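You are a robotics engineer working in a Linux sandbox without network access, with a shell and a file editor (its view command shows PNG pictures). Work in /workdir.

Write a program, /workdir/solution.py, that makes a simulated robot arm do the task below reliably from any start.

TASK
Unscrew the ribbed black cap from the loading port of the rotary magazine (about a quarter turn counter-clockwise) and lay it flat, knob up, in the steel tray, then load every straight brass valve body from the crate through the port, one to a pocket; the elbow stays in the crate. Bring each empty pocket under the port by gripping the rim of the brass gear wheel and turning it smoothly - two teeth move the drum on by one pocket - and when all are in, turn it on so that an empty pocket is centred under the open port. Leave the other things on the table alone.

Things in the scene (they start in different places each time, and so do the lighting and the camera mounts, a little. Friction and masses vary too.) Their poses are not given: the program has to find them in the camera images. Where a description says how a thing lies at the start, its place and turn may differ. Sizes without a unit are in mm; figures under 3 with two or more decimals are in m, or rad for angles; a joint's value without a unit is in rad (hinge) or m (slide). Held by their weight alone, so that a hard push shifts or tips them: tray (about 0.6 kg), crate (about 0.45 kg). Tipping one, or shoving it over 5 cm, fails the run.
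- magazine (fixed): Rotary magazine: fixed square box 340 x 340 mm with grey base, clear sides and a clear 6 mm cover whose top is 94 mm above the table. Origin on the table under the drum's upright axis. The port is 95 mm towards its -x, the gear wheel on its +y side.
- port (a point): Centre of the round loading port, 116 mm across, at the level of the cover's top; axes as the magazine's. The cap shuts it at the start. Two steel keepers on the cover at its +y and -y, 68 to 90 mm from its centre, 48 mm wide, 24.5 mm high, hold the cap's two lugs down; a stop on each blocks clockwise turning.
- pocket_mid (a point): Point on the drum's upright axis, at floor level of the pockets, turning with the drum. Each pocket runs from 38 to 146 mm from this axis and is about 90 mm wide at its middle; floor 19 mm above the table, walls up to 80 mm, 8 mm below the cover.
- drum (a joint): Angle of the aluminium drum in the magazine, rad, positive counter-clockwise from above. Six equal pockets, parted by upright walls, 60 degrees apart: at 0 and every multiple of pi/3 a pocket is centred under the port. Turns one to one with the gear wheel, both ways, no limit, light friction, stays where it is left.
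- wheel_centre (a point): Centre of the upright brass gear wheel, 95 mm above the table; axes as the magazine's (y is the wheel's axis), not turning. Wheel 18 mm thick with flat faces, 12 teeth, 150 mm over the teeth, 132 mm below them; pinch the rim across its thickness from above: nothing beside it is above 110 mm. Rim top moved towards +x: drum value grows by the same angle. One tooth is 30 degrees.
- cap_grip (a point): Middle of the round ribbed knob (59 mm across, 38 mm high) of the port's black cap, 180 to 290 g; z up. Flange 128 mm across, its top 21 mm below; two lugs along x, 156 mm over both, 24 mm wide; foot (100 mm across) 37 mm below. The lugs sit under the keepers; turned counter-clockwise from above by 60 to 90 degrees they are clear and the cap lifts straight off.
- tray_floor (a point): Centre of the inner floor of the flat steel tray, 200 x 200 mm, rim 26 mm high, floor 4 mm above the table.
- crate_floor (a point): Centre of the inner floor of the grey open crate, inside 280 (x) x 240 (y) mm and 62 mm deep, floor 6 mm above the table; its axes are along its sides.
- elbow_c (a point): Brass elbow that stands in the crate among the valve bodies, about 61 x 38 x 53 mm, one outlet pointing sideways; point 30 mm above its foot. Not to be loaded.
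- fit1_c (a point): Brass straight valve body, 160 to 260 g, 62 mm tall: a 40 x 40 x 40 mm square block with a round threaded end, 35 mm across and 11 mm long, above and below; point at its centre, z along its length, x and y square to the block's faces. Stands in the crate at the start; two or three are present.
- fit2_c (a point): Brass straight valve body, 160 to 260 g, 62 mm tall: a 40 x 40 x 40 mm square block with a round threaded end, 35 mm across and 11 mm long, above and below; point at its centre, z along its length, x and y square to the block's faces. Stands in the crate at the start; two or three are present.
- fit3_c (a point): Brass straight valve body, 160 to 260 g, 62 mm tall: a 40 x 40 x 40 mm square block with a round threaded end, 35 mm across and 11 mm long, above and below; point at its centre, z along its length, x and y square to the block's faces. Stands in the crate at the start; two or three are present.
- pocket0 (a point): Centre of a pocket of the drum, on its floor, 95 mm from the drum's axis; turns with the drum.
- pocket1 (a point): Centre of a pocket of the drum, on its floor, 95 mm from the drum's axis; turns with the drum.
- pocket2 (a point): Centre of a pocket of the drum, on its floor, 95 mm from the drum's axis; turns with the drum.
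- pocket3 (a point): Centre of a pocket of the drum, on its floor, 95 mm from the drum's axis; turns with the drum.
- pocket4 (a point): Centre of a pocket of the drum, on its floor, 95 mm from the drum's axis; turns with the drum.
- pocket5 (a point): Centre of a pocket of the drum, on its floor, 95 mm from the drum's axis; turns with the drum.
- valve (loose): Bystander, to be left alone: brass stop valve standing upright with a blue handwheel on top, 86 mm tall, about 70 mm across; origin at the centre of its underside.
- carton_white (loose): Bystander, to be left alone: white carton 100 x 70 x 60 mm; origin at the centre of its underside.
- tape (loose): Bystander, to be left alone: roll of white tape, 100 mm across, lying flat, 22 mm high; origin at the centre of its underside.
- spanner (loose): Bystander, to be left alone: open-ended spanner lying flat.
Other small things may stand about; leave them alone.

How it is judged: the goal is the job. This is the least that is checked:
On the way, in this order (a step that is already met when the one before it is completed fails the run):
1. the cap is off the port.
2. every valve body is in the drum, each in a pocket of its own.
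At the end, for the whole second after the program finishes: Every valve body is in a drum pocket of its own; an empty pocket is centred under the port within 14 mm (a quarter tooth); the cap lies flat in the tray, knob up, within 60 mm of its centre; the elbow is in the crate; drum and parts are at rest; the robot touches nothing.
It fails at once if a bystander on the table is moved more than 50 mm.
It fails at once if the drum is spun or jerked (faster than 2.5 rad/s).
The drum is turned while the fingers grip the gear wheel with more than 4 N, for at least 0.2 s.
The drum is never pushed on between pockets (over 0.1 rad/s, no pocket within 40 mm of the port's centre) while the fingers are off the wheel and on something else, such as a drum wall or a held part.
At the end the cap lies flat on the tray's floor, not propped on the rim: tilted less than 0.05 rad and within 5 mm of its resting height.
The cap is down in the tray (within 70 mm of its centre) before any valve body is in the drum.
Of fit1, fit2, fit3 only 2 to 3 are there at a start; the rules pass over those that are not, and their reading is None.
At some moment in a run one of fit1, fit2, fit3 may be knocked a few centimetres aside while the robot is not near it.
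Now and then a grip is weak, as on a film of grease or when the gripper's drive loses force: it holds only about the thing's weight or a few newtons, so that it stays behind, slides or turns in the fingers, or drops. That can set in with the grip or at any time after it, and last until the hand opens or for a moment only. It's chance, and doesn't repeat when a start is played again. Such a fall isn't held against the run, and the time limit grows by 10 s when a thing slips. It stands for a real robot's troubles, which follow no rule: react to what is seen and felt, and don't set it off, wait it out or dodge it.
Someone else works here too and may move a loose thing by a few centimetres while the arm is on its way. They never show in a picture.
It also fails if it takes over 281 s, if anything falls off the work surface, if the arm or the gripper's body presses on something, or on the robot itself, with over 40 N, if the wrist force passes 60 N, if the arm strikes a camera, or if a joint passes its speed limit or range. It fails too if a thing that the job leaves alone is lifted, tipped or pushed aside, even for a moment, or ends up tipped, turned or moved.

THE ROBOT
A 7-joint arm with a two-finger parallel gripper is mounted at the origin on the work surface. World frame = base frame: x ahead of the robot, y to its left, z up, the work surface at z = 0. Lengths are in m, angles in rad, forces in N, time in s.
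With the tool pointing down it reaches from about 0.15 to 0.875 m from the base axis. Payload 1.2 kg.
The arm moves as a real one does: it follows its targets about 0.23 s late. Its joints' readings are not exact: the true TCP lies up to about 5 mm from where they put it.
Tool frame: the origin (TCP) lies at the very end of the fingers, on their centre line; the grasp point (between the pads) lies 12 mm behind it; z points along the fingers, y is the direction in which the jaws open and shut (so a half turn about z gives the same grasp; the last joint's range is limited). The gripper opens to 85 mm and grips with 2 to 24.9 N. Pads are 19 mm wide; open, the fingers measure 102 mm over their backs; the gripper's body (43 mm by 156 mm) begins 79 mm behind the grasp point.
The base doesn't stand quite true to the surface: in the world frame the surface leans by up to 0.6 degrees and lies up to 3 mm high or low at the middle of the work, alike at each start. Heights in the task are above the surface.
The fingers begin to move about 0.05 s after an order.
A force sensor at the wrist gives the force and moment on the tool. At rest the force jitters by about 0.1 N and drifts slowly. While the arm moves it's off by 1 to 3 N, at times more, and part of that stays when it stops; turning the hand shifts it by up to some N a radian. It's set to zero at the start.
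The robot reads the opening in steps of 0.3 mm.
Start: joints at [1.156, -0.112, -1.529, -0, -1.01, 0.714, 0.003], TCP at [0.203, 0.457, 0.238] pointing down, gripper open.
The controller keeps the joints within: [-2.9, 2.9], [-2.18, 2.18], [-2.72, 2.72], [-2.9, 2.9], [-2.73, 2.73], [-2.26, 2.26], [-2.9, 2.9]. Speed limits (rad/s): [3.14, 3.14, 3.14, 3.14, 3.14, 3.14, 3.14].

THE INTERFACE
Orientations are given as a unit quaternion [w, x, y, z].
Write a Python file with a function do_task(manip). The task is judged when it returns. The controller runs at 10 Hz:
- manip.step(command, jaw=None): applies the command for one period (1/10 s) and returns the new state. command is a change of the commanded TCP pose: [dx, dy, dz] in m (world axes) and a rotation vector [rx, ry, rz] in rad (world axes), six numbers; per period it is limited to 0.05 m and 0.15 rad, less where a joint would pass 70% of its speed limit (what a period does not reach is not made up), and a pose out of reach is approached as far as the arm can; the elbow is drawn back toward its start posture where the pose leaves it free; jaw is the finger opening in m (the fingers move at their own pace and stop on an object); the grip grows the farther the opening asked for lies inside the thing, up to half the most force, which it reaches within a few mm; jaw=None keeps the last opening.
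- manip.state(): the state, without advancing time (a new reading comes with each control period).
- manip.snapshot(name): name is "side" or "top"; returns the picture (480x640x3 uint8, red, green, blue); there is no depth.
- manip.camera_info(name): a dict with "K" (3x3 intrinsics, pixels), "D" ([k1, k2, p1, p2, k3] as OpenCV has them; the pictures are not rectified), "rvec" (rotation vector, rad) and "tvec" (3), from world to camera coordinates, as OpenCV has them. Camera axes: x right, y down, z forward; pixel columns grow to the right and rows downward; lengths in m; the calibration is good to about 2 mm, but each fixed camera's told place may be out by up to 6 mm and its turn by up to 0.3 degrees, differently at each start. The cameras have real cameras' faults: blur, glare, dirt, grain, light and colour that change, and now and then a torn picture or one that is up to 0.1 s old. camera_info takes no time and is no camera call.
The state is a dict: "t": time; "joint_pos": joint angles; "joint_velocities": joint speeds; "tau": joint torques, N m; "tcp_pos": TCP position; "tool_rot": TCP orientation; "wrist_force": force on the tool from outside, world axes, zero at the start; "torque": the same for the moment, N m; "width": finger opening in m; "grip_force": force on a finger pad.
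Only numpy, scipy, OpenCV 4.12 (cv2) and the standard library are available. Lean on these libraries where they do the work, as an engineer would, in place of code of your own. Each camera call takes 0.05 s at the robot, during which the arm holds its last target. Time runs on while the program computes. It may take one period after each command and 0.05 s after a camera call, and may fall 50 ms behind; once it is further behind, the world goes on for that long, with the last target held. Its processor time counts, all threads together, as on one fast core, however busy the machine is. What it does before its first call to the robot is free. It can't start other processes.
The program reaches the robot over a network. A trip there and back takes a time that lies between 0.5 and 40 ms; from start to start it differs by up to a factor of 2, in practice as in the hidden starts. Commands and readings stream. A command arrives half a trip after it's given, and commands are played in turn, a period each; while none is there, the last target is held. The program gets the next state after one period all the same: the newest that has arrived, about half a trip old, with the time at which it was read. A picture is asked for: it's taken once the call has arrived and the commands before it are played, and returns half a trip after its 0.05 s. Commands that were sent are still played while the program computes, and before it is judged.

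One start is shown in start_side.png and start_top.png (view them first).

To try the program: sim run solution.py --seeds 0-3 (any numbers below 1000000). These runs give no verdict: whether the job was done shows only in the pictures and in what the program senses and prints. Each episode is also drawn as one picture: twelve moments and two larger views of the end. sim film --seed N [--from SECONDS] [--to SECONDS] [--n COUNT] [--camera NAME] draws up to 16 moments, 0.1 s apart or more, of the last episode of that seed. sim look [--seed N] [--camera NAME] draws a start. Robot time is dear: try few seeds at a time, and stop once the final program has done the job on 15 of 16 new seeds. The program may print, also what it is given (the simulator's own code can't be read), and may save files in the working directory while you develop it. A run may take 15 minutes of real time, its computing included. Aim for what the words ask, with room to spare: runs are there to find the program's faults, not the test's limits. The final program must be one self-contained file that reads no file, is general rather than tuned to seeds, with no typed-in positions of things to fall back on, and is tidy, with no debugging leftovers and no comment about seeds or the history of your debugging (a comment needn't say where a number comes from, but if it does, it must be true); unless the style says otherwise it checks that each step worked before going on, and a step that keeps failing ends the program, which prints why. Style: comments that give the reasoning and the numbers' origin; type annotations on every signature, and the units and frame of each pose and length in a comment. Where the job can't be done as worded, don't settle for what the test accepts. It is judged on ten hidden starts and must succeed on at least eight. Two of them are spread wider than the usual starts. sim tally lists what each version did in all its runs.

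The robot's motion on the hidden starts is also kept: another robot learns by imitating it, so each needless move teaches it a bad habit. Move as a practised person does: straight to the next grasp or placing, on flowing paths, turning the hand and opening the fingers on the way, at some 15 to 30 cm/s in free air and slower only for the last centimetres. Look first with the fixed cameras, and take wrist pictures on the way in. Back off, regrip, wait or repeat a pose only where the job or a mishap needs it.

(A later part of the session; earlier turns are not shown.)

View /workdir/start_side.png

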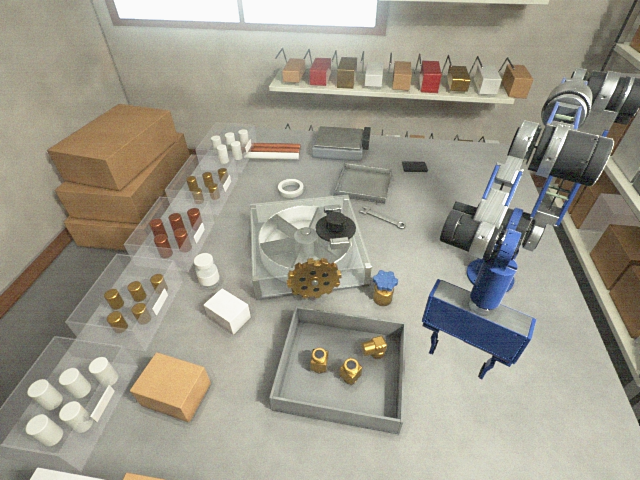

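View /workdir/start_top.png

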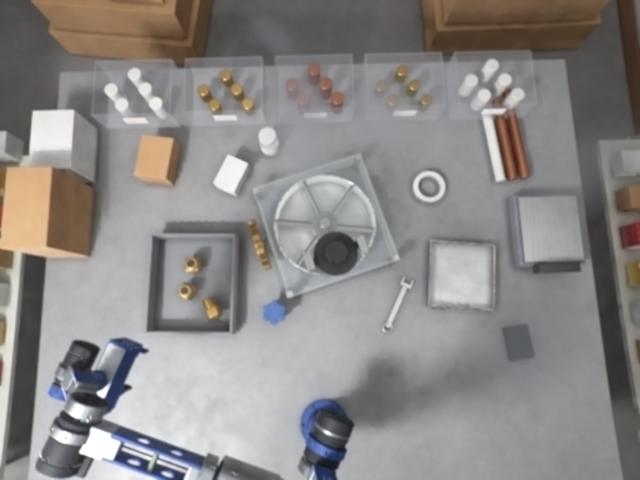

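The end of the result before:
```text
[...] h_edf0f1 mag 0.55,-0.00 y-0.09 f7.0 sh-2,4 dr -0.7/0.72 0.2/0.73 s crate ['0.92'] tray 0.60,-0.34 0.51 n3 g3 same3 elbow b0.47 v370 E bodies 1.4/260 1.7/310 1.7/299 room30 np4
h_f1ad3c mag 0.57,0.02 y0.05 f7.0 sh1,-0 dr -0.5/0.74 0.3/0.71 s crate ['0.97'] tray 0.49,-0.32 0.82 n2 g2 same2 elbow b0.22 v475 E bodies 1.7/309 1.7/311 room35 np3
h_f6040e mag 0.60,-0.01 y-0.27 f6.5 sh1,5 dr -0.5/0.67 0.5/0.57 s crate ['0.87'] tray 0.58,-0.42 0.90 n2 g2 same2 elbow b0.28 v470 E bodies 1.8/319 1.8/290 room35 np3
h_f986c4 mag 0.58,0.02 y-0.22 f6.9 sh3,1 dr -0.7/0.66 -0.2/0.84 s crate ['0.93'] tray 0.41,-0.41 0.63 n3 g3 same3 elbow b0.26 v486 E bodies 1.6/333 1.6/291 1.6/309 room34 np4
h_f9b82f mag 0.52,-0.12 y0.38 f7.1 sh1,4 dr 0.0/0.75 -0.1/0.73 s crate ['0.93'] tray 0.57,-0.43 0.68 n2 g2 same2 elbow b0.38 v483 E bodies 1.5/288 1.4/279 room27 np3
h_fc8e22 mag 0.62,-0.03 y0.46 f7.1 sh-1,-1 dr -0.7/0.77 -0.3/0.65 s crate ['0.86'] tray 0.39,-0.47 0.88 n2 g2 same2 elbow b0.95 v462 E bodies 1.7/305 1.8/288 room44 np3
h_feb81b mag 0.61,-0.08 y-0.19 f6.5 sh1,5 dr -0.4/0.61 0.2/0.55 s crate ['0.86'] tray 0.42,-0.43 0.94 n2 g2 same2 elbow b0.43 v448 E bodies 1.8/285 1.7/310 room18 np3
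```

```bash
cd /workdir && cat > t14.py <<'E'
from dev import *
import dev,pickle,sys
for n in sys.argv[1:]:
    d=pickle.load(open(f'data/{n}.pkl','rb'))
    class M:
        k=0
        def state(s): return d['state']
        def camera_info(s,c): return d[c+'_info']
        def snapshot(s,c): s.k+=1;return d[c][s.k%3]
    Job.say=lambda s,*a:None
    try: Job(M())
    except Failure as e: print(e)
    j=JOBS[-1];v=j.steady_look();ev=j.crate_evidence(v)
    print(n,j.crate)
    sp=brass_spots(ev,around(j.crate.origin,.18),CRATE.floor_z)
    for s in sp:
        print(s.round(3),[(e.sees(s+.045*UP),round(e.bore(s)[1],2)) for e in ev],[round(fit_outline(ev,sh,[s]*2).votes) for sh in (STANDING,ELBOW,LYING)])
    im=[d[c][0].copy() for c in('top','side')]
    for i,e in zip(im,ev):
        i[e.seen<.5]//=2
        for s in sp: cv2.circle(i,tuple(int(x) for x in e.camera.pixels(s+.03*UP)),2,(255,0,0),-1)
    cv2.imwrite('pics/z1.png',np.hstack(im)[...,::-1])
E
python3 t14.py h_866b66 h_fc8e22 h_9fdb16
```

```text
h_866b66 Frame(origin=array([0.44216048, 0.40715896, 0.        ]), yaw=np.float64(-0.040796326794895116))
[0.518 0.351 0.006] [(True, 1.2), (True, 0.19)] [365, 413, 358]
[0.406 0.371 0.006] [(True, 0.59), (True, 1.75)] [320, 268, 263]
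[0.51  0.471 0.006] [(True, 0.64), (True, 1.75)] [344, 260, 250]
h_fc8e22 Frame(origin=array([0.47477346, 0.36415585, 0.        ]), yaw=np.float64(-0.07079632679489528))
[0.411 0.324 0.006] [(True, 0.93), (True, 1.75)] [304, 247, 231]
[0.523 0.372 0.006] [(True, 0.94), (True, 1.81)] [285, 242, 220]
[0.423 0.436 0.006] [(True, 0.95), (True, 0.11)] [359, 462, 392]
the crate shows 1 brass parts, not an elbow and two or three bodies
h_9fdb16 Frame(origin=array([0.43342464, 0.31884888, 0.        ]), yaw=np.float64(0.004203673205104799))
[0.405 0.263 0.006] [(True, 0.58), (True, -0.35)] [84, 98, 86]
[0.457 0.355 0.006] [(True, 0.9), (True, 0.11)] [93, 50, 10]
[0.361 0.383 0.006] [(True, 0.89), (True, 0.21)] [65, 8, -18]
```

```bash
cd /workdir && python3 -c "
import cv2
im=cv2.imread('pics/z1.png');a=im[200:350,140:300];b=im[270:420,640+260:640+420]
cv2.imwrite('pics/z2.png',cv2.resize(cv2.hconcat([a,b]),None,fx=4.5,fy=4.5,interpolation=cv2.INTER_CUBIC))"; cat >> t14.py <<'E'
print(j.top.shift,j.side.shift,find_magazine.fit)
E
python3 t14.py h_9fdb16
```

View /workdir/pics/z2.png

```text
the crate shows 1 brass parts, not an elbow and two or three bodies
h_9fdb16 Frame(origin=array([0.43342464, 0.31884888, 0.        ]), yaw=np.float64(0.004203673205104799))
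[0.405 0.263 0.006] [(True, 0.58), (True, -0.35)] [84, 98, 86]
[0.457 0.355 0.006] [(True, 0.9), (True, 0.11)] [93, 50, 10]
[0.361 0.383 0.006] [(True, 0.89), (True, 0.21)] [65, 8, -18]
[ 0.00894719 -0.00139359  0.        ] [-0.00894719  0.00139359  0.        ] 6.43146276473999
```

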